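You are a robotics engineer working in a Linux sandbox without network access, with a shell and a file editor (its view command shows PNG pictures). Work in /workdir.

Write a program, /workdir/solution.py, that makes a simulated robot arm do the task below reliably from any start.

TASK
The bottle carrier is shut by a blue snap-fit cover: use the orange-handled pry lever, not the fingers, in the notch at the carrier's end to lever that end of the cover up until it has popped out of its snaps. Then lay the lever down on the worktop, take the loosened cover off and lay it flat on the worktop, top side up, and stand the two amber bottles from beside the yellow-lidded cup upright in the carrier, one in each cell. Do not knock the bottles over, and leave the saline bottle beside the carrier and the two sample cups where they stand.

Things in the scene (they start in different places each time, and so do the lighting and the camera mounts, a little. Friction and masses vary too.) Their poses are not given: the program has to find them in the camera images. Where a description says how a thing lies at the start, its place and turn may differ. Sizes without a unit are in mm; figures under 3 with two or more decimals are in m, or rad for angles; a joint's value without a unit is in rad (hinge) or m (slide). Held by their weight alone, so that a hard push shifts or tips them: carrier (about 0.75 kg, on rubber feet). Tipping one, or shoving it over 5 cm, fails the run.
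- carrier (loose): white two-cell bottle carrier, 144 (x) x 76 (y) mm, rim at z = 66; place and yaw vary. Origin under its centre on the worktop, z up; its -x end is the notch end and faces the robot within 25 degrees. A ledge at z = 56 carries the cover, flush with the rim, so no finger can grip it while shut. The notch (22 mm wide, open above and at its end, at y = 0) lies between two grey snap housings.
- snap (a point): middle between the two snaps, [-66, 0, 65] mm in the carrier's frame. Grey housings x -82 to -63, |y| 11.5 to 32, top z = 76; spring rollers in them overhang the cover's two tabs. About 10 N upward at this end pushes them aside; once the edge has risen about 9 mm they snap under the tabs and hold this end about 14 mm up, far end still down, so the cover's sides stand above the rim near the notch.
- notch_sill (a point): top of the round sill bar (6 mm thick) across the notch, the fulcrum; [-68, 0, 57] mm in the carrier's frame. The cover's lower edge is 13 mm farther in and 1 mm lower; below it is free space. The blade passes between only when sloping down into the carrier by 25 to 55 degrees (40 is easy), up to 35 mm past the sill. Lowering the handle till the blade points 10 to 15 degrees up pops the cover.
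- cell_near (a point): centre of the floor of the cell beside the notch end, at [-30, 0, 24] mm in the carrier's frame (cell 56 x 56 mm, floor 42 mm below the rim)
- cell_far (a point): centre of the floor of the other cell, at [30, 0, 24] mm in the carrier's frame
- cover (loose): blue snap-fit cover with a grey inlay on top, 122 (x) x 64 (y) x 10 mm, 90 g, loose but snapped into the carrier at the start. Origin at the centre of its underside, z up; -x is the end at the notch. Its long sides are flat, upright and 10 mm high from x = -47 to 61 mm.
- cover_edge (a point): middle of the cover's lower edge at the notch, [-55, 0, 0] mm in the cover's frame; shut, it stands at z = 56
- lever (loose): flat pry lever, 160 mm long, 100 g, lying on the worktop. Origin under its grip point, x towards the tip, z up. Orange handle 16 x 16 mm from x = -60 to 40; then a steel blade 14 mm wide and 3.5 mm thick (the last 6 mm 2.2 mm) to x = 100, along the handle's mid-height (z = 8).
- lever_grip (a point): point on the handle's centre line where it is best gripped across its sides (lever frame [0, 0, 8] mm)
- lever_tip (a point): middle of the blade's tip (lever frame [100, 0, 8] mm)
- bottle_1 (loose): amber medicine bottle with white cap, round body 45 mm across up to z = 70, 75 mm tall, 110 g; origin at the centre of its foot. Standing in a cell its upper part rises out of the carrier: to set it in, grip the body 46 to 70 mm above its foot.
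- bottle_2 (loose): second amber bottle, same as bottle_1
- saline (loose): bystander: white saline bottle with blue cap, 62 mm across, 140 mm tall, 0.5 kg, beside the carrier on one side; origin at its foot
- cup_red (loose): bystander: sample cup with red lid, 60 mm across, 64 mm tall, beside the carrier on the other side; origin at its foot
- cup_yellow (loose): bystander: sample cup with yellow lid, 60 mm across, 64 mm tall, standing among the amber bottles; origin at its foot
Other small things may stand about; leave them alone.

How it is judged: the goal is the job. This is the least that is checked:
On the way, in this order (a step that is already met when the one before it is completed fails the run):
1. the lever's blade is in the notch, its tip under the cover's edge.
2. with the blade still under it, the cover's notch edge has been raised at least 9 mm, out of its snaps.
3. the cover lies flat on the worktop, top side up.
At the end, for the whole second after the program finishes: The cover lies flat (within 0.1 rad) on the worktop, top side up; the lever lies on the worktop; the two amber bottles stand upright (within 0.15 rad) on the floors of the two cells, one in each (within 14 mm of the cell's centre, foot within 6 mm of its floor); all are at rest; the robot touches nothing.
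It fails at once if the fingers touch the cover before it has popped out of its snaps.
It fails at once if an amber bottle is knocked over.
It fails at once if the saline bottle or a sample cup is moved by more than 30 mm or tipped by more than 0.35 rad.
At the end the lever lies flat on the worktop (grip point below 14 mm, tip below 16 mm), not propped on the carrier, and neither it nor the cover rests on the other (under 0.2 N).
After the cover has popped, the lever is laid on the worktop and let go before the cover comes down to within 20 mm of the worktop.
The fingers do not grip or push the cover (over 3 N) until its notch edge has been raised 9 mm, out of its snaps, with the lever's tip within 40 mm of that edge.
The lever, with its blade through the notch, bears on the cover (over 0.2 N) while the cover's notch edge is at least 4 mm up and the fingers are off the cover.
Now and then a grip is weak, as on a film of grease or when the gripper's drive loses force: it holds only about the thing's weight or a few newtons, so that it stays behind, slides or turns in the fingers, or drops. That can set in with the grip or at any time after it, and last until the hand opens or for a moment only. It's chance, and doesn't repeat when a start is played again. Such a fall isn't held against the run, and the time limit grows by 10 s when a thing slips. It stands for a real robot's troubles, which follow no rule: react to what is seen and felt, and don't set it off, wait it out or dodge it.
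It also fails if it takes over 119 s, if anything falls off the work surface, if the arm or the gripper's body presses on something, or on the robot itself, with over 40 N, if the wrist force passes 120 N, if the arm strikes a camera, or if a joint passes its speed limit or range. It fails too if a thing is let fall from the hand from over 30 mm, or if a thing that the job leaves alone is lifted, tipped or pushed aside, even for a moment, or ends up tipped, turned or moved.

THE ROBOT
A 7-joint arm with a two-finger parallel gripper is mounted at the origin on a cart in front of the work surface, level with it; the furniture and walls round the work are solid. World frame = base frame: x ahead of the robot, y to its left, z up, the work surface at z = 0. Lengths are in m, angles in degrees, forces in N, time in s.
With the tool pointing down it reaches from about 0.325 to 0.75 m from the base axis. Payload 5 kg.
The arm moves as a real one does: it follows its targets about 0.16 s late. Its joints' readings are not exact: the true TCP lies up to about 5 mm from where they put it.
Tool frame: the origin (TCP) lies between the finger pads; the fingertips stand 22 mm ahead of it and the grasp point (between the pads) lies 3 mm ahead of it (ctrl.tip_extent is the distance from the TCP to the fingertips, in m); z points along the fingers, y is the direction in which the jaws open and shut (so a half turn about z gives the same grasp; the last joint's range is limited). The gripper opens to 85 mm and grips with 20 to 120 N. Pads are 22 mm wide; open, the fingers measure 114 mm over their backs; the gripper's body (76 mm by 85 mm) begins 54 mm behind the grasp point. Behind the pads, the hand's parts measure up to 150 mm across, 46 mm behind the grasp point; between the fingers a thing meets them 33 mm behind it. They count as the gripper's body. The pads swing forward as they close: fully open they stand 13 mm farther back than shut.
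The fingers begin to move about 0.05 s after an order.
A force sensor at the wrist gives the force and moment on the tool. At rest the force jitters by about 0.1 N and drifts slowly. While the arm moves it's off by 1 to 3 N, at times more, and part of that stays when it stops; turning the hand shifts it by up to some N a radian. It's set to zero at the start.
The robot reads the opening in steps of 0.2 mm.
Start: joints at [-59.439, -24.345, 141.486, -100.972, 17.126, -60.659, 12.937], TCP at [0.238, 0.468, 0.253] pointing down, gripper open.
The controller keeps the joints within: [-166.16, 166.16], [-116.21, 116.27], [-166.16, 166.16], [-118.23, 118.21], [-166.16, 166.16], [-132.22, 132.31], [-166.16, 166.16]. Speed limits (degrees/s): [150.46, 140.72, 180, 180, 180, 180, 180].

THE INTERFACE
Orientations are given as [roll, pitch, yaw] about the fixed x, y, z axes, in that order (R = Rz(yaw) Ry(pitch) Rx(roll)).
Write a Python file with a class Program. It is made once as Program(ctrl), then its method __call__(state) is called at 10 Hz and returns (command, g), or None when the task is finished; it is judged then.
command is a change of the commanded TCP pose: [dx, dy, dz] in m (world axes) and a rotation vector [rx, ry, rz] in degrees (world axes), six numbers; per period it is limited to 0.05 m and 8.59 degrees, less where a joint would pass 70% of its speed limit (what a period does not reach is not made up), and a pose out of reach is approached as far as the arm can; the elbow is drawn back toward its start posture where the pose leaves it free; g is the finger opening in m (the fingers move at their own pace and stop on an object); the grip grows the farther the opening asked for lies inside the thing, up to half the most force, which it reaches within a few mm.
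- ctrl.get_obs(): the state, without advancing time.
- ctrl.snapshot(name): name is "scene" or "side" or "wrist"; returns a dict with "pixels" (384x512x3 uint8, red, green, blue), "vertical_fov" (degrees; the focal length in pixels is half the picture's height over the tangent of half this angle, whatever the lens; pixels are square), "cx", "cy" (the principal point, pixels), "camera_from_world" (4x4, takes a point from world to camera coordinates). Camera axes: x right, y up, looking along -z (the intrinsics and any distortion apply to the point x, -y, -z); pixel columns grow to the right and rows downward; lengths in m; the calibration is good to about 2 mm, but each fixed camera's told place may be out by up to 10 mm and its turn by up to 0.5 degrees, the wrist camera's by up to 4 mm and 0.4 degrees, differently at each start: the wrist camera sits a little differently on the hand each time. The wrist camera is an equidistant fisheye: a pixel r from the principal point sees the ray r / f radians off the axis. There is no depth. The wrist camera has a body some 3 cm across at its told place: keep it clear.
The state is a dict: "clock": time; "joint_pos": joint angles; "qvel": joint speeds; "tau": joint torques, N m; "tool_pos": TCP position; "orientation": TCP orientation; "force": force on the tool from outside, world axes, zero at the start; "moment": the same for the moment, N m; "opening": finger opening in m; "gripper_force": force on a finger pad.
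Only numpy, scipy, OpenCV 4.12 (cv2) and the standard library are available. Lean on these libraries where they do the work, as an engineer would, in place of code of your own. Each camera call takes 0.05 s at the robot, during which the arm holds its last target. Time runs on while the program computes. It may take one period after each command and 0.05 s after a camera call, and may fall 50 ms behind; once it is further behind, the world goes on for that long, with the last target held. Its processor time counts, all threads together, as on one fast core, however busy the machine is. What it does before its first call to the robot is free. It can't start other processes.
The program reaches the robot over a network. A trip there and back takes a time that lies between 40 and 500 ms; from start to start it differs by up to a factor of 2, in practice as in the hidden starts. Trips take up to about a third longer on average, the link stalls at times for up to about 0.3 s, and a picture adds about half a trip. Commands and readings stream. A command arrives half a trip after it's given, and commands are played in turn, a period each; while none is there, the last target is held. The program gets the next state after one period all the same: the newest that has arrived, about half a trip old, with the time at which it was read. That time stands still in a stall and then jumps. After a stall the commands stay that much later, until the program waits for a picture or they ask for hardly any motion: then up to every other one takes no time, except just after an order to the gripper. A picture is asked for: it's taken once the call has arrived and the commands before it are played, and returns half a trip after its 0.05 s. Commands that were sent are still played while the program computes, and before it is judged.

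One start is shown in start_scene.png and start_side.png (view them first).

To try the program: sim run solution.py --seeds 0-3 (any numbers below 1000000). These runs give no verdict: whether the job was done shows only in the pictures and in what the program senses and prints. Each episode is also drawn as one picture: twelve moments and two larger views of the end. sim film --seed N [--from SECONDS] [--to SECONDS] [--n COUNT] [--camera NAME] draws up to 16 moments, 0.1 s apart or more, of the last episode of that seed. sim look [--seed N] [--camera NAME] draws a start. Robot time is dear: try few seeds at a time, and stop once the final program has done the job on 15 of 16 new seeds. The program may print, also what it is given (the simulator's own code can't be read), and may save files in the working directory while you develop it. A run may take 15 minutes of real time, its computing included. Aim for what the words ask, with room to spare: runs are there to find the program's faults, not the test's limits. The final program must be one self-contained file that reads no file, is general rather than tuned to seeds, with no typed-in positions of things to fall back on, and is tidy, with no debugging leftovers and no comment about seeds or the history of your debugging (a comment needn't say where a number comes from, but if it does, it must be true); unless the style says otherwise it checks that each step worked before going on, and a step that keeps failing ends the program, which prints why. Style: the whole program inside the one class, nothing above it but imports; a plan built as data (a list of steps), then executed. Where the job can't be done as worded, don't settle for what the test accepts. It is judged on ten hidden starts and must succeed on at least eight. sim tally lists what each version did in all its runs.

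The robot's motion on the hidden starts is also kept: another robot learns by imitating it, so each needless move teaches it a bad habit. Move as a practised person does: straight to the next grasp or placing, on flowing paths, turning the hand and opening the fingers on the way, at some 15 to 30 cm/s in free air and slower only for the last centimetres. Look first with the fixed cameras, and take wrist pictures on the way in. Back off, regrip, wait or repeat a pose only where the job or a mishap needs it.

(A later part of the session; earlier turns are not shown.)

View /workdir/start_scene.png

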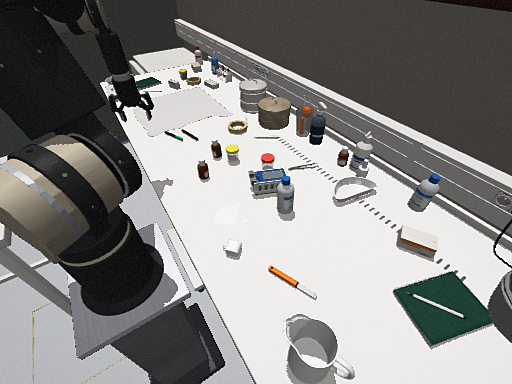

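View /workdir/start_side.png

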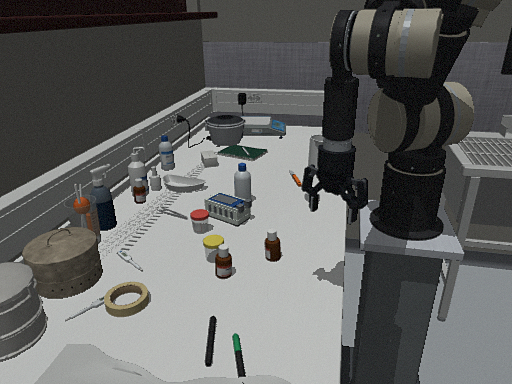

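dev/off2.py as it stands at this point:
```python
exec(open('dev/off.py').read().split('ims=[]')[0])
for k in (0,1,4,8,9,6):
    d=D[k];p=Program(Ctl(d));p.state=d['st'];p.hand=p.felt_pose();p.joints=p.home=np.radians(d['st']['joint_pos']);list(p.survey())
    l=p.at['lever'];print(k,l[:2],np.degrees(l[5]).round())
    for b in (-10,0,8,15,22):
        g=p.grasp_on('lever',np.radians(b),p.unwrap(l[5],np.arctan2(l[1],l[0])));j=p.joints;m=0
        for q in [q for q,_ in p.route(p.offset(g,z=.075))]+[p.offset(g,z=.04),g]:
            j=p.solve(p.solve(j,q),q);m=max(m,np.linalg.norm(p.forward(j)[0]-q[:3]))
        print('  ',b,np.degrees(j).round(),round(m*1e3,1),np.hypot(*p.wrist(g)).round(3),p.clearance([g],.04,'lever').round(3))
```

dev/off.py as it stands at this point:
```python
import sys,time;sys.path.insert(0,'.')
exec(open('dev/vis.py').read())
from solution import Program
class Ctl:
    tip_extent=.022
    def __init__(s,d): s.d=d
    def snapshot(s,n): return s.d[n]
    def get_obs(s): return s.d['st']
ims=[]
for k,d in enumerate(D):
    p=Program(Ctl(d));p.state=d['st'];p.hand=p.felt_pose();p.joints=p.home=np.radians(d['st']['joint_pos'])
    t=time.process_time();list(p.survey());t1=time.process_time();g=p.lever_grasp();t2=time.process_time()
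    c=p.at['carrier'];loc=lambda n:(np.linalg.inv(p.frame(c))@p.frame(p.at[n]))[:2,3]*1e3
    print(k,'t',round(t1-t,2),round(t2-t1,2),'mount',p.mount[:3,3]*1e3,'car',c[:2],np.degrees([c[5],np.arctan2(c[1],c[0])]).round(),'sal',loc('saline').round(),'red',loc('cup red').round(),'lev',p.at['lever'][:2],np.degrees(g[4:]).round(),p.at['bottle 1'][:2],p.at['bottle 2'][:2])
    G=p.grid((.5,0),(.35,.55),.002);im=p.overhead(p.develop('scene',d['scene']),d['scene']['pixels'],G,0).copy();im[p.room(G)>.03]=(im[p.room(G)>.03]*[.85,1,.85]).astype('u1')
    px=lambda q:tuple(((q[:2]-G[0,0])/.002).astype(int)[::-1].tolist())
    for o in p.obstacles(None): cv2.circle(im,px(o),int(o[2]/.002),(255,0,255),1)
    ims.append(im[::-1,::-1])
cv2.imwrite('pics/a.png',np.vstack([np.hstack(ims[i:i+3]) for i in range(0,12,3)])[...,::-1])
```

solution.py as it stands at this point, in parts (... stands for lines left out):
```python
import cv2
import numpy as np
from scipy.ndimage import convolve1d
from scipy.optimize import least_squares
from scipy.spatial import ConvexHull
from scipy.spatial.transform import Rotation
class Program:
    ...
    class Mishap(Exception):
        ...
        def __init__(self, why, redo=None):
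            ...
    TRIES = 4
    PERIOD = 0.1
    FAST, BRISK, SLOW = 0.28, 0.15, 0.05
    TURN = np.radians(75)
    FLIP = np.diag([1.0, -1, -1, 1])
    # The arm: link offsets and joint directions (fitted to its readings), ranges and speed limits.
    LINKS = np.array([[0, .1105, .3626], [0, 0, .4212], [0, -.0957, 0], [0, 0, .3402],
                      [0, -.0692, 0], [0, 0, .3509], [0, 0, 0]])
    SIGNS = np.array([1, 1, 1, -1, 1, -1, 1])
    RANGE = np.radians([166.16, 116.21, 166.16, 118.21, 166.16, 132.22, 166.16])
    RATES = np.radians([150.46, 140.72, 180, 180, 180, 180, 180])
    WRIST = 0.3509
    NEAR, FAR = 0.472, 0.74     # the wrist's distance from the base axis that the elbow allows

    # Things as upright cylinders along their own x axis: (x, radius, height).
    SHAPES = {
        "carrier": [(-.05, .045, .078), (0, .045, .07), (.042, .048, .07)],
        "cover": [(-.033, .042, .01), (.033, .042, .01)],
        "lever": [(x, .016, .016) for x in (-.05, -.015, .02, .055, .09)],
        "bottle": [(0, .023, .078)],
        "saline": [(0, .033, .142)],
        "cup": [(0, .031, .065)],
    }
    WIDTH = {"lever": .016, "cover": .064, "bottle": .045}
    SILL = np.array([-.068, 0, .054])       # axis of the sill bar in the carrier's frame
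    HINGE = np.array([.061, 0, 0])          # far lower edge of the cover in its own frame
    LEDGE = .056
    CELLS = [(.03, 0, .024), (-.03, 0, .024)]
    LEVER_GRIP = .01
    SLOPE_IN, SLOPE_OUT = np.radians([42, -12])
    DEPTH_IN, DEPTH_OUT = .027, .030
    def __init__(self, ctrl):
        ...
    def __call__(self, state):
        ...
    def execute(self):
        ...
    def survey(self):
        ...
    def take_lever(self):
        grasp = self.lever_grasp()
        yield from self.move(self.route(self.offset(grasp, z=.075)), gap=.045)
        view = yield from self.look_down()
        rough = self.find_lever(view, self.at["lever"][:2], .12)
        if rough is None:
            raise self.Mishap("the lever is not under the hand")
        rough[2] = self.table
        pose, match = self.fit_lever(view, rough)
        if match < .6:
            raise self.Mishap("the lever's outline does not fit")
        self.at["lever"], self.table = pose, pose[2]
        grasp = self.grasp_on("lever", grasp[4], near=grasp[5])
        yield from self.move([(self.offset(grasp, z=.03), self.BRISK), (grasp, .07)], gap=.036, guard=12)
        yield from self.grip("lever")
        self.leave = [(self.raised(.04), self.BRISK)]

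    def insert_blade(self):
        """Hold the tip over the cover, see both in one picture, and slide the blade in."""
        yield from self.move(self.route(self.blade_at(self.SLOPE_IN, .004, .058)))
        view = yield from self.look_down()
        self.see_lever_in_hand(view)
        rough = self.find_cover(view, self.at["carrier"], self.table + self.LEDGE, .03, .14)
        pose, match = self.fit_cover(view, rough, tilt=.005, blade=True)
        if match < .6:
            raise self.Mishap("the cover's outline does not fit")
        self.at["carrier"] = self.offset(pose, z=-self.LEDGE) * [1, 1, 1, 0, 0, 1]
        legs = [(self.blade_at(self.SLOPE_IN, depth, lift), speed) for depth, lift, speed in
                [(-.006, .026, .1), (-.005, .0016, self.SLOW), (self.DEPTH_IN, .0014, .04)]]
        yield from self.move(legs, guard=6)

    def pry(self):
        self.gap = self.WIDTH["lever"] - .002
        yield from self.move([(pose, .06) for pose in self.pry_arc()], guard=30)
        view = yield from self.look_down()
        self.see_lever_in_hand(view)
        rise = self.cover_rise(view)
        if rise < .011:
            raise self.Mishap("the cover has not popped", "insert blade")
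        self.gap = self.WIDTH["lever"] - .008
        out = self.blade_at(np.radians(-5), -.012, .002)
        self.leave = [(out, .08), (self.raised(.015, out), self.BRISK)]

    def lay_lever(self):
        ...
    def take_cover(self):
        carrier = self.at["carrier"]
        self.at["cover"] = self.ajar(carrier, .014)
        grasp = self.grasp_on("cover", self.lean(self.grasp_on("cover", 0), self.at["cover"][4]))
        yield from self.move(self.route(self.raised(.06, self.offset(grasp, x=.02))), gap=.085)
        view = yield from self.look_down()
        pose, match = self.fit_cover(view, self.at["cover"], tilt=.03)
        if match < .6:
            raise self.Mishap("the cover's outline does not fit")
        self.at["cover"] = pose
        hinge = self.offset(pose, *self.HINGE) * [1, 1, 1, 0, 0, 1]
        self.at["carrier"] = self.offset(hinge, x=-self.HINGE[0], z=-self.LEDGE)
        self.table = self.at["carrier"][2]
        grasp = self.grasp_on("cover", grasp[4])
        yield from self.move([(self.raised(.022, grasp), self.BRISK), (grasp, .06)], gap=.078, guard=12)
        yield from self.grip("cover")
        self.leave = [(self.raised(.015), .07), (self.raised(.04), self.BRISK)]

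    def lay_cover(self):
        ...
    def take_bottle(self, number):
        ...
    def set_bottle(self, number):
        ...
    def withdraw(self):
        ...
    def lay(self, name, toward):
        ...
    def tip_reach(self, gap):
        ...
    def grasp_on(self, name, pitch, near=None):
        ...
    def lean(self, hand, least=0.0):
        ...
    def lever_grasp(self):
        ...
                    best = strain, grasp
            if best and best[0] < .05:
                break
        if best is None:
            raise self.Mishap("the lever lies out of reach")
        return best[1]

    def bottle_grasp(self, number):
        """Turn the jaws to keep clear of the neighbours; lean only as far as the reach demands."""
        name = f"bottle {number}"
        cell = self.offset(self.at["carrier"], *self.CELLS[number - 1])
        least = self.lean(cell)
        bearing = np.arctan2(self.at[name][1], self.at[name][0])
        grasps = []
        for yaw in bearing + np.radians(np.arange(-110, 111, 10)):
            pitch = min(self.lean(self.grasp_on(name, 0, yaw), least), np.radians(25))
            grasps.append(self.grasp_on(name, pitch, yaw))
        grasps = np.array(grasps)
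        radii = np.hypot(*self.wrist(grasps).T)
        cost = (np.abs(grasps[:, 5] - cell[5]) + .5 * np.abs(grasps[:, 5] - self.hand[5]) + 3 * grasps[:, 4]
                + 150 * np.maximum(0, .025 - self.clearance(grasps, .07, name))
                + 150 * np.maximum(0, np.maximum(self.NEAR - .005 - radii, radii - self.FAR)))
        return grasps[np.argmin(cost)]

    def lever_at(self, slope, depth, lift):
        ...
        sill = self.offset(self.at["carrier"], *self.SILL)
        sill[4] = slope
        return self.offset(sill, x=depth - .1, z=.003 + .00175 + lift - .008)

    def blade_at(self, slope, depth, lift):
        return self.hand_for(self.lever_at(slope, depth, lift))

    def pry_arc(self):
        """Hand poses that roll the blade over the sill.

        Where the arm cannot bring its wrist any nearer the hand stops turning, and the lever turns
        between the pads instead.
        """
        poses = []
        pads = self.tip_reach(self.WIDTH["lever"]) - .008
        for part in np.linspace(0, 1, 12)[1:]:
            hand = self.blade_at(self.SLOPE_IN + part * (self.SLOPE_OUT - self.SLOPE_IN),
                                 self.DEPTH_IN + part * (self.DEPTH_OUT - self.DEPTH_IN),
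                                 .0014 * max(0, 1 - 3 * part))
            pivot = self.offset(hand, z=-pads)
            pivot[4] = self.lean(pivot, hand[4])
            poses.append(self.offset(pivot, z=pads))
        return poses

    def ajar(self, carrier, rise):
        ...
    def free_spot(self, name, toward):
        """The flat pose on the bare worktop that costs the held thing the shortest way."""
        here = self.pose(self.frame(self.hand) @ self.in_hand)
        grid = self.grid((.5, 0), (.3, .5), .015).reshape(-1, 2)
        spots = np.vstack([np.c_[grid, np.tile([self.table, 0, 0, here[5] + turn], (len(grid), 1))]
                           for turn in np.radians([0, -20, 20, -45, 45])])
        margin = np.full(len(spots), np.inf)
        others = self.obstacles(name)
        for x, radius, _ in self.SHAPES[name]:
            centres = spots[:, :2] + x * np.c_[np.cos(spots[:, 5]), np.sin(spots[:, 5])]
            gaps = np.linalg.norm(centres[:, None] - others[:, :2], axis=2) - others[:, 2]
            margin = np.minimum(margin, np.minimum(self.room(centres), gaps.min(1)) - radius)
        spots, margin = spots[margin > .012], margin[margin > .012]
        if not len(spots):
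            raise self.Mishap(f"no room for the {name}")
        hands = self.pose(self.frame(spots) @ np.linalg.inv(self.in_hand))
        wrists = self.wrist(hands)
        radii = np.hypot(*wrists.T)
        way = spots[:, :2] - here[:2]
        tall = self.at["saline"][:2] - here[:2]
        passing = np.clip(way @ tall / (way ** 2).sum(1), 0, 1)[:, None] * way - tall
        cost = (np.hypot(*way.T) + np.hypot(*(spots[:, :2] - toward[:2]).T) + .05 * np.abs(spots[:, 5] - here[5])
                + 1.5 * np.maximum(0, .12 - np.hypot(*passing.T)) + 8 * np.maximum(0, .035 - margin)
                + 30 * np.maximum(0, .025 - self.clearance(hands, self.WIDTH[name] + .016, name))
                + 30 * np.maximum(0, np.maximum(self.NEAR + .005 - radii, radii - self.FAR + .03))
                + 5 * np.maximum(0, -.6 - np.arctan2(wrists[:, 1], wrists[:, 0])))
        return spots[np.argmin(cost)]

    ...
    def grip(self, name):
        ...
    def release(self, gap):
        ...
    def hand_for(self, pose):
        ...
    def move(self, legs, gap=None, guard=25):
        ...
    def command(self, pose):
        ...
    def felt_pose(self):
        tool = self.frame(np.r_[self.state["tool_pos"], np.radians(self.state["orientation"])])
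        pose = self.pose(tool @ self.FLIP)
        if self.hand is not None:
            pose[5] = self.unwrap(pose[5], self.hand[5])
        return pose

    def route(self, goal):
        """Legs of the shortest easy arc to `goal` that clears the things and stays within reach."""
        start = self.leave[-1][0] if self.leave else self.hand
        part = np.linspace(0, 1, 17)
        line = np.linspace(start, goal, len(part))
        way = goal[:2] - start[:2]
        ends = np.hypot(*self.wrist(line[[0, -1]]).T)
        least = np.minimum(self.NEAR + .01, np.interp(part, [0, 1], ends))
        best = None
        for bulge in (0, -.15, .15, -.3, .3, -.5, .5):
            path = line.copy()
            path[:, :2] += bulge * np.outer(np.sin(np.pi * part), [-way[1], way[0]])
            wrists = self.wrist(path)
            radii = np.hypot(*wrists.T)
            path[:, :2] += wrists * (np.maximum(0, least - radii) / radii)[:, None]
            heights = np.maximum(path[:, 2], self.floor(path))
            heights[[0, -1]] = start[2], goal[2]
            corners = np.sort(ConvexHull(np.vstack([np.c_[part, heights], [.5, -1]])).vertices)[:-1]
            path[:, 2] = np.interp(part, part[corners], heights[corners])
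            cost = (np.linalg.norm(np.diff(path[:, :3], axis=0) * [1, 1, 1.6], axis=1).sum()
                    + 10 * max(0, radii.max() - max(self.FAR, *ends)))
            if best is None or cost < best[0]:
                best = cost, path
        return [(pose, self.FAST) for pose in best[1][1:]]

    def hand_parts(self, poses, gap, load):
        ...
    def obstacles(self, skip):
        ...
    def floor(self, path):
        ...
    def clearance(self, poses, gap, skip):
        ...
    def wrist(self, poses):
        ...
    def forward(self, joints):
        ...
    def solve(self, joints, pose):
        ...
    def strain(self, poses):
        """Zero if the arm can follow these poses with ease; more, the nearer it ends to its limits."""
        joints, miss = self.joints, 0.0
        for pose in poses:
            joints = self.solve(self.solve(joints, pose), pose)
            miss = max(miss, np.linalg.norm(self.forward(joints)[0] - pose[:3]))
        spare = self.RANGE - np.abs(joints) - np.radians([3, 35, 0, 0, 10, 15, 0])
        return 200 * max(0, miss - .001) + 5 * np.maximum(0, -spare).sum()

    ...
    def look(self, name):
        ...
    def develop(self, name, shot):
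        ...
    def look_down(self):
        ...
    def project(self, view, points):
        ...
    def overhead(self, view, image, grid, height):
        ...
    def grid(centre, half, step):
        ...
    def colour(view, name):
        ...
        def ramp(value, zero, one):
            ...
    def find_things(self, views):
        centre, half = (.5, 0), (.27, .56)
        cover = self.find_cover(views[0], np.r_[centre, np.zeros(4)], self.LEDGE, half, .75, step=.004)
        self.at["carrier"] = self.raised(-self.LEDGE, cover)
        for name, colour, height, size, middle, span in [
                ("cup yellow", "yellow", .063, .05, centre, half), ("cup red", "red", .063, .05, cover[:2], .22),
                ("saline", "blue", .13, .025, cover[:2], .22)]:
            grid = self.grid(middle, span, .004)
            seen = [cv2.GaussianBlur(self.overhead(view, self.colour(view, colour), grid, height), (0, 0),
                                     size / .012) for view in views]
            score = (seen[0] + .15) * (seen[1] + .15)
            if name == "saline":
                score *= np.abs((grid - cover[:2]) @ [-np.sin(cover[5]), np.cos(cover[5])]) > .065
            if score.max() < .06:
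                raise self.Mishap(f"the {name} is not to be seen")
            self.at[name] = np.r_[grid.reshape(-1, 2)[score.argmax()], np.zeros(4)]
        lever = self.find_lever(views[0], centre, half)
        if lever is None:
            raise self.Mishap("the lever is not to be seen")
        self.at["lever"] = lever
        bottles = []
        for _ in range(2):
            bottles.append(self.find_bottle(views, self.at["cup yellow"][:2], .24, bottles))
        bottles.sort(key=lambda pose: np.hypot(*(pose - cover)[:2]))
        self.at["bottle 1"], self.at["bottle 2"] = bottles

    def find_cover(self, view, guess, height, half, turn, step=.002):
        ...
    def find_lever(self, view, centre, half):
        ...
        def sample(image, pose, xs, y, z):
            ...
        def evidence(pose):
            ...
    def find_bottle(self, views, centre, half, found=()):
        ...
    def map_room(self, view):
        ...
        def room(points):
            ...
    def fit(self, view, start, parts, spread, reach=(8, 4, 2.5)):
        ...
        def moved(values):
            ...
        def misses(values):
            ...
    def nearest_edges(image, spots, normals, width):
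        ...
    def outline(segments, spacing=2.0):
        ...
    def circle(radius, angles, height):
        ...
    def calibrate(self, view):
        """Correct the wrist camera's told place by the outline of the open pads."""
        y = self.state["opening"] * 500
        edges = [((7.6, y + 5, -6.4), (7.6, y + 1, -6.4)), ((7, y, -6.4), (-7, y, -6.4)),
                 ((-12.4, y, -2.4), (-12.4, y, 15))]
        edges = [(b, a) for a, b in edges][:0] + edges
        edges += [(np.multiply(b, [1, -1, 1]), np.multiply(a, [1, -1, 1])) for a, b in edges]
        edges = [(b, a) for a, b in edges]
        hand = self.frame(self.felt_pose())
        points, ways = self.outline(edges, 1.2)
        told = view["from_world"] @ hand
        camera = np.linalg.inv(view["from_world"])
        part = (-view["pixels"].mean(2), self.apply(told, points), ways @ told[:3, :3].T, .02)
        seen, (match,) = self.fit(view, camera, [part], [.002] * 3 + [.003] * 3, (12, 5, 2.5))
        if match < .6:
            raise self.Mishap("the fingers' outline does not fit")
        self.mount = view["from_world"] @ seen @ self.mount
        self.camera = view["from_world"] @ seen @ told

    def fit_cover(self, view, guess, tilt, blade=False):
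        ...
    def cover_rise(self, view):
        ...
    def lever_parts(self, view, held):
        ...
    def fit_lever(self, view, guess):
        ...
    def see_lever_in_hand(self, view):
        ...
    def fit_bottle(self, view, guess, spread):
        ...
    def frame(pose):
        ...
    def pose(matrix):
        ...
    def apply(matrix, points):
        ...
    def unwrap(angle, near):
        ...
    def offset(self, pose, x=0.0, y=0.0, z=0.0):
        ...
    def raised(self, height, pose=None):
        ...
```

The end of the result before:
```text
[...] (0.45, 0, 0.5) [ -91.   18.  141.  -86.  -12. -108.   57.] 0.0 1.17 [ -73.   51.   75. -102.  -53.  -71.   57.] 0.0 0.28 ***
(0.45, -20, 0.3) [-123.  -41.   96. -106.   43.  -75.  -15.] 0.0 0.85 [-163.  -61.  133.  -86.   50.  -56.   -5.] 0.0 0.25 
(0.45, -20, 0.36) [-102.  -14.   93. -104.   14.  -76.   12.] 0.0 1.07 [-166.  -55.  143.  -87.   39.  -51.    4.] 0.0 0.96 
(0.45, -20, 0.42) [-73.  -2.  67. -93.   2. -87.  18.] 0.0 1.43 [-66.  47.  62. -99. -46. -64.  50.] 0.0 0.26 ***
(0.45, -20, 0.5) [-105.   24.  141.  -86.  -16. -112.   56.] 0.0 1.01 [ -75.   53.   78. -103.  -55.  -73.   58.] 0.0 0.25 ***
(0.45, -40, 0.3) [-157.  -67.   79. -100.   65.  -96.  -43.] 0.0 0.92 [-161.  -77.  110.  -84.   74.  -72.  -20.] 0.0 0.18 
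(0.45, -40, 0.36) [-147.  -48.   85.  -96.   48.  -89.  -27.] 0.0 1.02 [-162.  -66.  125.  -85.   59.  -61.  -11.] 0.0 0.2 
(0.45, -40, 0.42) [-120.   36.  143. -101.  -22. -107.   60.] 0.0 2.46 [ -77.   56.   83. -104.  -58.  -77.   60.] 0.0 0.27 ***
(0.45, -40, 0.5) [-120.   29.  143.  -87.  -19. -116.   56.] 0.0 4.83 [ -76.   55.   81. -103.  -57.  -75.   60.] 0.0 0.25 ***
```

```bash
cd /workdir; cat > dev/branch2.py <<'E'
exec(open('dev/branch.py').read().split('def t(')[0])
def elbow(q):
    R=np.eye(3);p=np.zeros(3);P=[]
    for i in range(4):
        R=R@Ro.from_euler('zy'[i%2],q[i]*SG[i]).as_matrix();p=p+R@OFF[i];P.append(p)
    return P[1],P[2]
q=go(Q0,[.43,.1,.4],RT(10))[0];qb=go(q,[.52,-.32,.09],RT(-40))[0]
def hold(q,n=150):
    p,R,_=fk(q)
    for i in range(n): q=ik(q,p+[0,0,.002*(i%2)],R)
    return q
def show(t,q,e=0): print(t,np.degrees(q).round(),round(e,4),*elbow(q))
for p,yaw,pit in [((.58,-.38,.02),-150,20),((.58,-.41,.02),130,15),((.47,-.4,.02),-100,22),((.45,-.3,.02),170,15),((.45,-.3,.02),-190,15),((.45,-.3,.02),170,0),((.55,-.3,.02),-35,22),((.55,0,.1),0,55),((.5,0,.08),0,0),((.4,.45,.07),20,0),((.6,.42,.07),20,0),((.37,.25,.07),20,0)]:
    q=go(qb,p,RT(-40,0))[0] if p[1]<0 else go(qb,(.55,0,.1),RT(0,0))[0]
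    y0=-40 if p[1]<0 else 0
    for u in np.linspace(0,1,8)[1:]: q,e,_,_=line(q,np.array(p),RT(y0+u*(yaw-y0),u*pit),6)
    show((p,yaw,pit),q,e);show('     held',hold(q))
q=hold(go(qb,[.5,0,.05],RT(0))[0],50)
for r in np.arange(.5,.26,-.02):
    q,e,a,m=line(q,[r,0,.05],RT(0),8);print(round(r,2),np.degrees(q).round(0),round(e,4),round(a,1),round(m,2))
E
OMP_NUM_THREADS=1 python3 dev/branch2.py
```

```text
((0.58, -0.38, 0.02), -150, 20) [-63.  56.  44. -82. -24. -45. 129.] 0.0 [ 0.256 -0.262  0.598] [ 0.211 -0.327  0.543]
     held [-58.  56.  36. -78. -15. -45. 122.] 0 [ 0.277 -0.238  0.6  ] [ 0.228 -0.305  0.554]
((0.58, -0.41, 0.02), 130, 15) [ -73.   63.   70. -101.  -81.  -63. -105.] 0.0 [ 0.214 -0.328  0.552] [ 0.195 -0.376  0.471]
     held [ -71.   60.   65. -100.  -78.  -58. -106.] 0 [ 0.226 -0.308  0.571] [ 0.202 -0.362  0.496]
((0.47, -0.4, 0.02), -100, 22) [-76.  63.  59. -74. -31. -75.  78.] 0.0 [ 0.199 -0.338  0.552] [ 0.161 -0.386  0.479]
     held [-74.  62.  56. -73. -29. -74.  76.] 0 [ 0.209 -0.328  0.558] [ 0.168 -0.378  0.487]
((0.45, -0.3, 0.02), 170, 15) [ -47.   41.   19. -118.  -39.  -11. -166.] 0.0091 [ 0.27  -0.128  0.68 ] [ 0.22  -0.207  0.659]
     held [ -47.   41.   20. -118.  -39.  -11. -166.] 0 [ 0.268 -0.128  0.681] [ 0.218 -0.207  0.66 ]
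((0.45, -0.3, 0.02), -190, 15) [ -39.   42.   10. -111.   -5.  -14.  162.] 0.0 [ 0.289 -0.09   0.675] [ 0.24  -0.172  0.664]
     held [ -30.   46.   -3. -102.   23.  -20.  138.] 0 [ 0.316 -0.056  0.657] [ 0.265 -0.137  0.66 ]
((0.45, -0.3, 0.02), 170, 0) [ -77.   52.   69. -118.  -60.  -57. -145.] 0.0001 [ 0.182 -0.297  0.624] [ 0.161 -0.358  0.554]
     held [ -77.   51.   69. -118.  -60.  -57. -145.] 0 [ 0.181 -0.296  0.626] [ 0.161 -0.358  0.556]
((0.55, -0.3, 0.02), -35, 22) [ -51.   73.   68.  -53.  -52. -102.   32.] 0.0 [ 0.338 -0.247  0.483] [ 0.326 -0.289  0.398]
     held [ -52.   73.   69.  -54.  -52. -103.   33.] 0 [ 0.336 -0.25   0.483] [ 0.325 -0.291  0.397]
((0.55, 0, 0.1), 0, 55) [ 166. -103. -166.    5. -166.  121.  -79.] 0.175 [ 0.372 -0.206  0.269] [ 0.345 -0.295  0.246]
     held [ 166. -103. -166.    5. -166.  121.  -79.] 0 [ 0.372 -0.206  0.27 ] [ 0.345 -0.295  0.247]
((0.5, 0, 0.08), 0, 0) [ -29.   33.   48. -118.  -36.  -44.   41.] 0.0 [ 0.256 -0.018  0.715] [ 0.276 -0.103  0.675]
     held [ -30.   33.   48. -118.  -36.  -44.   41.] 0 [ 0.255 -0.018  0.715] [ 0.275 -0.103  0.676]
((0.4, 0.45, 0.07), 20, 0) [   9.   51.   69. -103.  -53.  -66.   76.] 0.0 [0.305 0.159 0.63 ] [0.366 0.134 0.561]
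     held [   8.   51.   70. -104.  -53.  -66.   77.] 0 [0.306 0.156 0.63 ] [0.367 0.133 0.56 ]
((0.6, 0.42, 0.07), 20, 0) [  6.  67.  74. -67. -62. -86.  49.] 0.0 [0.372 0.152 0.53 ] [0.411 0.13  0.446]
     held [  7.  65.  71. -66. -60. -85.  48.] 0 [0.366 0.159 0.538] [0.407 0.133 0.455]
((0.37, 0.25, 0.07), 20, 0) [  26.   31.   20. -118.  -19.  -33.   39.] 0.0 [0.15  0.195 0.722] [0.214 0.126 0.705]
     held [  26.   31.   20. -118.  -19.  -34.   39.] 0 [0.149 0.194 0.723] [0.213 0.125 0.706]
0.5 [ -26.   37.   43. -118.  -40.  -40.   43.] 0.0 0.0 0.0
0.48 [ -19.   35.   33. -118.  -32.  -36.   36.] 0.0 0.0 0.08
0.46 [ -11.   34.   24. -118.  -25.  -32.   30.] 0.0 0.0 0.07
0.44 [  -5.   34.   15. -118.  -17.  -30.   23.] 0.0 0.0 0.06
0.42 [   2.   35.    7. -118.   -9.  -28.   16.] 0.0 0.0 0.06
0.4 [   8.   35.    0. -118.   -0.  -26.    8.] 0.0 0.0 0.06
0.38 [  13.   37.   -6. -118.    9.  -26.   -0.] 0.0 0.0 0.07
0.36 [  18.   38.  -13. -118.   19.  -26.   -9.] 0.0 0.0 0.07
0.34 [  23.   40.  -20. -118.   29.  -26.  -19.] 0.0 0.0 0.07
0.32 [  27.   43.  -27. -118.   40.  -28.  -29.] 0.0 0.0 0.08
0.3 [  32.   47.  -35. -118.   53.  -32.  -42.] 0.0 0.0 0.09
0.28 [  37.   54.  -46. -118.   67.  -39.  -56.] 0.0 0.0 0.11
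```

```bash
cd /workdir; cat > dev/pry.py <<'E'
exec(open('dev/off.py').read().split('ims=[]')[0])
from multiprocessing import Pool
import itertools
def t(a):
    r,az,yaw,b=a;p=Program(Ctl(D[0]));p.home=np.radians(D[0]['st']['joint_pos']);j=np.radians([-35,50,66,-95,-47,-65,51])
    p.at['carrier']=np.array([r*np.cos(np.radians(az)),r*np.sin(np.radians(az)),0,0,0,np.radians(yaw)]);p.at['lever']=np.zeros(6)
    p.in_hand=np.linalg.inv(p.frame(p.grasp_on('lever',np.radians(b))))
    pl,R,_=p.forward(j);h=np.r_[pl,Ro.from_matrix(R).as_euler('xyz')]
    A=p.blade_at(np.radians(36),.004,.058)
    for q in np.linspace(h,A,20): j=p.solve(j,q)
    W=list(np.linspace(A,p.blade_at(p.SLOPE_IN,-.005,.0016),8))+list(np.linspace(p.blade_at(p.SLOPE_IN,-.005,.0016),p.blade_at(p.SLOPE_IN,.027,.0016),8))+[p.blade_at(s,.03,0) for s in np.linspace(p.SLOPE_IN,p.SLOPE_OUT,20)]
    W+=list(np.linspace(W[-1],p.blade_at(np.radians(-5),-.012,.002),8))
    J=[j];m=0
    for q in W: j=p.solve(j,q);J.append(j);m=max(m,np.linalg.norm(p.forward(j)[0]-q[:3]))
    J=np.degrees(J);return '%4.1f v%3.0f J4 %4.0f J6 %4.0f/%4.0f|'%(m*1e3,np.abs(np.diff(J,axis=0)).max(),J[:,3].max(),J[:,5].max(),J[:,5].min())
for r,az,yaw in [(.46,13,-21),(.46,-8,22),(.46,0,0),(.5,-7,-21),(.55,0,0),(.55,0,22),(.6,0,-22),(.6,0,22),(.65,0,0),(.65,0,-22),(.65,0,22)]:
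    print(r,az,yaw,*Pool(4).map(t,[(r,az,yaw,b) for b in (-12,-6,0,6,12,18)]))
E
OMP_NUM_THREADS=1 python3 dev/pry.py
```

```text
0.46 13 -21  0.7 v 11 J4 -115 J6  -18/ -69|  0.1 v 10 J4 -110 J6  -18/ -75|  0.1 v 10 J4 -104 J6  -19/ -81|  0.1 v 10 J4  -98 J6  -23/ -88|  0.1 v 10 J4  -92 J6  -28/ -94|  0.1 v  9 J4  -85 J6  -33/-100|
0.46 -8 22  2.2 v 26 J4 -115 J6  -29/ -86|  0.5 v 14 J4 -113 J6  -28/ -94|  0.9 v 14 J4 -107 J6  -27/-102|  0.1 v 12 J4 -101 J6  -26/-109|  0.1 v 12 J4  -94 J6  -28/-116|  0.2 v 14 J4  -88 J6  -32/-123|
0.46 0 0 829.7 v332 J4  -57 J6  132/ -87| 1028.5 v288 J4 -108 J6  132/ -89|  3.7 v 27 J4 -102 J6  -29/ -96|  0.1 v 14 J4  -95 J6  -28/-104|  0.1 v 12 J4  -88 J6  -29/-111|  0.1 v 12 J4  -81 J6  -33/-118|
0.5 -7 -21 649.4 v247 J4 -106 J6   -1/-132|  0.2 v 20 J4  -99 J6  -19/ -89|  0.1 v 13 J4  -92 J6  -18/ -97|  0.2 v 12 J4  -84 J6  -22/-104|  0.2 v 12 J4  -77 J6  -28/-112|  0.3 v 12 J4  -69 J6  -35/-120|
0.55 0 0  1.0 v 25 J4  -95 J6  -14/ -94|  0.1 v 19 J4  -87 J6  -13/-102|  0.1 v 13 J4  -79 J6  -15/-110|  0.1 v 14 J4  -70 J6  -21/-119|  0.2 v 15 J4  -60 J6  -30/-128|  5.9 v 10 J4  -38 J6  -40/-132|
0.55 0 22  0.2 v 18 J4  -98 J6  -19/ -98|  0.1 v 16 J4  -91 J6  -18/-106|  0.1 v 14 J4  -83 J6  -19/-114|  0.1 v 14 J4  -75 J6  -23/-122|  0.1 v 14 J4  -66 J6  -31/-131|  0.1 v 10 J4  -48 J6  -41/-132|
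0.6 0 -22  0.3 v 13 J4  -82 J6   -1/ -94|  0.4 v 13 J4  -74 J6   -8/-102|  0.1 v 12 J4  -64 J6  -17/-111|  0.1 v 12 J4  -53 J6  -27/-121|  0.5 v 12 J4  -37 J6  -38/-132| 113.2 v 45 J4  -10 J6  -49/-132|
0.6 0 22  0.1 v 18 J4  -85 J6  -13/-105|  0.1 v 14 J4  -77 J6  -14/-113|  0.1 v 14 J4  -67 J6  -18/-122|  0.2 v 14 J4  -56 J6  -27/-131| 18.2 v 18 J4  -19 J6  -37/-132| 283.6 v 90 J4   21 J6  -47/-132|
0.65 0 0  0.1 v 15 J4  -67 J6    0/-110|  0.2 v 15 J4  -54 J6   -7/-121|  2.8 v 12 J4  -31 J6  -18/-132| 229.3 v 77 J4   14 J6  -32/-132| 807.6 v255 J4  118 J6 -122/-132| 983.9 v 20 J4  118 J6  113/  41|
0.65 0 -22  0.1 v 13 J4  -67 J6    3/-103|  0.1 v 13 J4  -56 J6  -11/-113|  0.1 v 13 J4  -41 J6  -24/-125| 41.8 v 31 J4  -19 J6  -37/-132| 518.4 v 77 J4   -5 J6  -46/-132| 1205.6 v140 J4 -115 J6 -120/-132|
0.65 0 22  0.2 v 14 J4  -70 J6   -9/-112|  0.1 v 13 J4  -58 J6  -13/-122|  0.2 v 13 J4  -42 J6  -22/-132| 36.8 v 36 J4  -11 J6  -35/-132| 223.1 v181 J4   51 J6  -51/-132| 765.0 v206 J4   87 J6  132/  -3|
```

```bash
cd /workdir; cat > dev/ed1.py <<'E'
s=open('solution.py').read()
def rep(a,b,n=1):
    global s
    assert s.count(a)>=1,a
    s=s.replace(a,b)
def between(a,b,new):
    global s
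    i=s.index(a);j=s.index(b,i);s=s[:i]+new+s[j:]
rep('''    NEAR, FAR = 0.472, 0.74     # the wrist's distance from the base axis that the elbow allows
''','''    NEAR, FAR = 0.38, 0.735     # easy range of the wrist's distance from the base axis
    # In its start posture the arm leans its shoulder back and cannot reach low near the base or far
    # to the right. A first swing through this point, where the upper arm stands upright, tips the
    # shoulder forward, and from there it reaches all of the worktop.
    APEX = np.array([.42, .11, .41])
''')
rep("self.route(self.offset(grasp, z=.075)), gap=.045","self.swing(self.offset(grasp, z=.075)), gap=.045")
rep("self.blade_at(self.SLOPE_IN, .004, .058)","self.blade_at(self.SLOPE_IN - .1, .008, .056)")
rep('''        self.gap = self.WIDTH["lever"] - .002
''','')
rep('''        self.gap = self.WIDTH["lever"] - .008
        out''','        out')
rep('''self.lean(self.grasp_on("cover", 0), self.at["cover"][4]))''','''self.at["cover"][4])''')
between("    def lean(","    def bottle_grasp",'''    def out_of_reach(self, poses):
        radii = np.hypot(*self.wrist(poses).T)
        return np.maximum(0, np.maximum(self.NEAR - radii, radii - self.FAR))

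    def lever_grasp(self):
        """Lean the hand on the lever so that the wrist stays within reach all through the pry."""
        lever = self.at["lever"]
        wanted = np.radians(np.interp(np.hypot(*self.at["carrier"][:2]), [.46, .66], [13, -4]))
        bearing = np.arctan2(lever[1], lever[0])
        yaw = self.unwrap(lever[5], bearing)
        yaws = [yaw] + [yaw - np.sign(yaw - bearing) * 2 * np.pi] * int(abs(yaw - bearing) > 2)
        best = None
        for change in np.radians([0, -4, 4, -8, 8]):
            for near in yaws:
                grasp = self.grasp_on("lever", wanted + change, near)
                path = [pose for pose, _ in self.swing(self.offset(grasp, z=.075))] + [grasp]
                cost = (self.strain(path) + abs(change) + .02 * abs(near - bearing)
                        + 100 * max(0, .015 - self.clearance([grasp], .04, "lever")[0]))
                if best is None or cost < best[0]:
                    best = cost, grasp
            if best[0] < .15:
                break
        return best[1]

''')
between("        least = self.lean(cell)","        return grasps[np",'''        bearing = np.arctan2(self.at[name][1], self.at[name][0])
        grasps = np.array([self.grasp_on(name, pitch, yaw) for pitch in np.radians([0, -5, -10, 5, 10])
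                           for yaw in bearing + np.radians(np.arange(-100, 81, 12))])
        cost = (np.abs(grasps[:, 5] - cell[5]) + .5 * np.abs(grasps[:, 5] - self.hand[5]) + 4 * np.abs(grasps[:, 4])
                + 150 * np.maximum(0, .025 - self.clearance(grasps, .07, name)) + 150 * self.out_of_reach(grasps))
''')
between("    def pry_arc","    def ajar",'''    def pry_arc(self):
        """Hand poses that roll the blade over the sill."""
        return [self.blade_at(self.SLOPE_IN + part * (self.SLOPE_OUT - self.SLOPE_IN),
                              self.DEPTH_IN + part * (self.DEPTH_OUT - self.DEPTH_IN), .0014 * max(0, 1 - 3 * part))
                for part in np.linspace(0, 1, 12)[1:]]

''')
rep('''        wrists = self.wrist(hands)
        radii = np.hypot(*wrists.T)
        way''','        way')
between("                + 30 * np.maximum(0, np.maximum(self.NEAR + .005","        return spots[","                + 30 * self.out_of_reach(hands))\n")
rep('''    def route(self, goal):''','''    def swing(self, goal):
        """A route that tips the shoulder forward on the way if it still leans back."""
        return self.route(goal, self.APEX if self.joints[1] < 0 else None)

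    def route(self, goal, via=None):''')
rep('''        way = goal[:2] - start[:2]
''','''        if via is not None:
            line[:, :3] += np.outer(4 * part * (1 - part), via - line[len(part) // 2, :3])
        way = goal[:2] - start[:2]
''')
rep("for bulge in (0, -.15, .15, -.3, .3, -.5, .5):","for bulge in (0, -.15, .15, -.3, .3, -.5, .5) if via is None else (0,):")
rep("np.minimum(self.NEAR + .01,","np.minimum(self.NEAR + .03,")
rep("np.radians([3, 35, 0, 0, 10, 15, 0])\n        return 200 * max(0, miss - .001) + 5 * np.maximum(0, -spare).sum()",
    "np.radians([10, 35, 10, 0, 10, 10, 8])\n        return 200 * max(0, miss - .001) + 2 * np.maximum(0, -spare).sum() + 2 * max(0, joints[5] + .2)")
rep('''                score *= np.abs((grid - cover[:2]) @ [-np.sin(cover[5]), np.cos(cover[5])]) > .065''',
'''                across = np.array([-np.sin(cover[5]), np.cos(cover[5])])
                across *= np.sign((cover - self.at["cup red"])[:2] @ across)
                score *= np.abs((grid - cover[:2]) @ across - .125) < .06''')
rep('''        edges = [(b, a) for a, b in edges][:0] + edges
''','')
open('solution.py','w').write(s)
E
python3 dev/ed1.py; OMP_NUM_THREADS=1 python3 dev/off.py
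cat > dev/wrap.py <<'E'


import pickle, os, time, hashlib
Base = Program
class Program(Base):
    def __init__(s, ctrl):
        super().__init__(ctrl); s.L=[]; s.P=[]; s.step=''
        def w(name,f):
            def g(*a):
                s.step=name; print('  %.1f %s'%(s.state['clock'],name)); yield from f(*a)
            return g
        s.plan=[(n,w(n,f),a) for n,f,a in s.plan]
    def develop(s,name,shot):
        s.P.append(dict(name=name,shot=shot,st=s.state,step=s.step,at={k:v.copy() for k,v in s.at.items()},in_hand=None if s.in_hand is None else s.in_hand.copy(),held=s.held,mount=s.mount.copy(),camera=s.camera,table=s.table,hand=s.hand.copy()))
        return super().develop(name,shot)
    def fit(s,view,start,*a,**k):
        T,m=super().fit(view,start,*a,**k); d=s.pose(np.linalg.inv(start)@T)
        print('      fit',(d[:3]*1e3).round(1),np.degrees(d[3:]).round(1),np.round(m,2),'z',round(T[2,3]*1e3,1)); return T,m
    def __call__(s,st):
        try: out=super().__call__(st)
        except Exception:
            import traceback; print(traceback.format_exc()); out=None
        s.L.append((st,s.hand.copy(),s.gap,s.joints.copy(),s.step,s.held))
        if out is None:
            c=s.P[0]['shot']['camera_from_world']; tag=hashlib.md5(np.round(c,4).tobytes()).hexdigest()[:5]
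            pickle.dump((s.L,s.P),open('/workdir/data/r_%s.pkl'%tag,'wb')); print('log',tag)
        return out
E
cat > dev/run.sh <<'E'
cd /workdir; cat solution.py dev/wrap.py $2 > dev/logged.py; sim run dev/logged.py --seeds $1
E
cat > dev/show.py <<'E'
import pickle,sys,numpy as np,cv2
np.set_printoptions(precision=1,suppress=True,linewidth=220)
L,P=pickle.load(open(f'data/r_{sys.argv[1]}.pkl','rb'))
W=[p for p in P[3:]];ims=[cv2.putText(p['shot']['pixels'].copy(),p['step']+' %.1f'%p['st']['clock'],(5,375),0,.6,(255,255,0),2) for p in W]
ims+=[0*P[0]['shot']['pixels']]*(-len(ims)%3)
cv2.imwrite('pics/a.png',np.vstack([np.hstack(ims[i:i+3]) for i in range(0,len(ims),3)])[...,::-1])
if len(sys.argv)>2:
  for st,h,g,j,step,held in L[::int(sys.argv[4]) if len(sys.argv)>4 else 1]:
    if float(sys.argv[2])<=st['clock']<=float(sys.argv[3]): print('%.2f'%st['clock'],step[:7],'cmd',h[:3]*1e3,'%.0f'%np.degrees(h[4]),'at',st['tool_pos']*1e3,'%.0f'%st['orientation'][1],'F',st['force'],'M',st['moment']*100,'g %.0f %.1f %.0f'%(g*1e3,st['opening']*1e3,st['gripper_force']),st['joint_pos'].round().astype(int),np.degrees(j)[:3].round().astype(int))
E
bash dev/run.sh 0
```

```text
0 t 0.13 0.01 mount [ 1.2  -1.32  0.67] car [ 0.5  -0.06] [-21.  -7.] sal [  25. -128.] red [  7. 145.] lev [ 0.43 -0.3 ] [  9. -98.] [0.57 0.23] [0.4  0.38]
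1 t 0.11 0.01 mount [-2.64 -0.67  0.14] car [ 0.6  -0.01] [21. -1.] sal [ 27. 123.] red [   4. -122.] lev [ 0.55 -0.3 ] [  1. -69.] [0.51 0.27] [0.55 0.46]
2 t 0.12 0.01 mount [ 0.59 -1.67 -1.15] car [ 0.63 -0.02] [-17.  -2.] sal [  14. -113.] red [ 11. 141.] lev [ 0.49 -0.25] [-1. -9.] [0.65 0.3 ] [0.53 0.37]
3 t 0.11 0.01 mount [0.32 0.82 1.82] car [0.56 0.04] [4. 4.] sal [  22. -138.] red [ 29. 114.] lev [ 0.51 -0.29] [ 5. 81.] [0.5  0.32] [0.46 0.39]
4 t 0.1 0.01 mount [ 0.01  2.51 -2.91] car [ 0.59 -0.03] [-21.  -3.] sal [ 37. 135.] red [  15. -114.] lev [ 0.47 -0.4 ] [  2. -99.] [0.54 0.31] [0.46 0.36]
5 t 0.11 0.01 mount [ 0.91  4.11 -0.52] car [ 0.63 -0.03] [-9. -3.] sal [  11. -124.] red [ -4. 133.] lev [ 0.53 -0.31] [-2.  4.] [0.5  0.18] [0.59 0.39]
6 t 0.12 0.02 mount [1.26 0.12 2.83] car [ 0.6  -0.03] [-4. -3.] sal [ -15. -121.] red [ 23. 118.] lev [ 0.57 -0.41] [  1. 132.] [0.49 0.38] [0.37 0.46]
7 t 0.12 0.02 mount [-1.19  0.62  1.1 ] car [0.61 0.04] [-13.   4.] sal [ 37. 127.] red [   7. -121.] lev [ 0.58 -0.33] [ -0. 104.] [0.52 0.27] [0.46 0.44]
8 t 0.11 0.01 mount [1.59 0.6  0.77] car [0.54 0.05] [13.  6.] sal [  -6. -118.] red [ -5. 141.] lev [ 0.56 -0.36] [   6. -133.] [0.38 0.31] [0.59 0.36]
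9 t 0.12 0.03 mount [-2.33 -0.7  -2.3 ] car [0.6  0.01] [-13.   1.] sal [ 20. 128.] red [   2. -118.] lev [ 0.58 -0.38] [   1. -151.] [0.54 0.29] [0.44 0.47]
10 t 0.12 0.01 mount [-1.29 -0.13  0.75] car [0.58 0.05] [13.  5.] sal [  11. -130.] red [-14. 118.] lev [ 0.54 -0.17] [   2. -102.] [0.5  0.27] [0.47 0.39]
11 t 0.11 0.13 mount [ 1.01 -1.64 -1.93] car [0.48 0.11] [-21.  13.] sal [ 61. 140.] red [  34. -120.] lev [ 0.45 -0.3 ] [  14. -189.] [0.49 0.24] [0.53 0.3 ]
seed 0: ran (46.94 s, 0.24 s of it while the program computed)
  peaks (forces smoothed over 0.04 s; joint_speed as a share of its limit): {'wrist_N': 49.08, 'joint_speed': 0.53}
  printed:
      0.0 survey
          fit [ 1.2 -1.3  0.7] [-0.   0.   0.3] [1.] z 376.1
      0.8 take lever
          fit [-2.5  0.1 -2.3] [ 0.   0.  -0.1] [1. 1. 1.] z -2.3
      7.0 insert blade
    7.2 s, insert blade: the hand met something
      7.2 insert blade
    8.7 s, insert blade: the hand met something
      8.7 insert blade
          fit [ 0.   0.4 -0.2] [ 0.  -0.  -0.9] [0.8] z 53.5
    13.2 s, insert blade: the hand met something
      13.2 insert blade
          fit [ 2.  -1.1  3.8] [-0.  -0.   0.2] [1.] z 57.5
      16.1 pry
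          fit [0.  2.2 4.8] [-0.   0.   0.3] [0.41] z 62.3
          fit [1.5 3.  6.1] [ 0.1  0.  -1.4] [0.97] z 67.1
          fit [0.6 3.  0.8] [ 0.  -0.  -1.6] [1.] z 65.6
      18.6 lay lever
      21.3 take cover
          fit [-0.2  1.6 -0.8] [ 0.1 -0.6 -1. ] [1.] z 64.1
      24.9 lay cover
      27.7 take bottle 1
          fit [-10.9   3.3  -0.4] [0. 0. 0.] [0.77] z 1.0
      31.2 set bottle 1
      35.0 take bottle 2
          fit [-9.1  2.9  1.6] [0. 0. 0.] [1.] z 3.0
      39.4 set bottle 2
    39.9 s, set bottle 2: the hand met something
      39.9 set bottle 2
      44.0 withdraw
    Done.
    log 1f0e5
seed 0 drawn, picture: /workdir/pics/film_14_0.png
1 run
```

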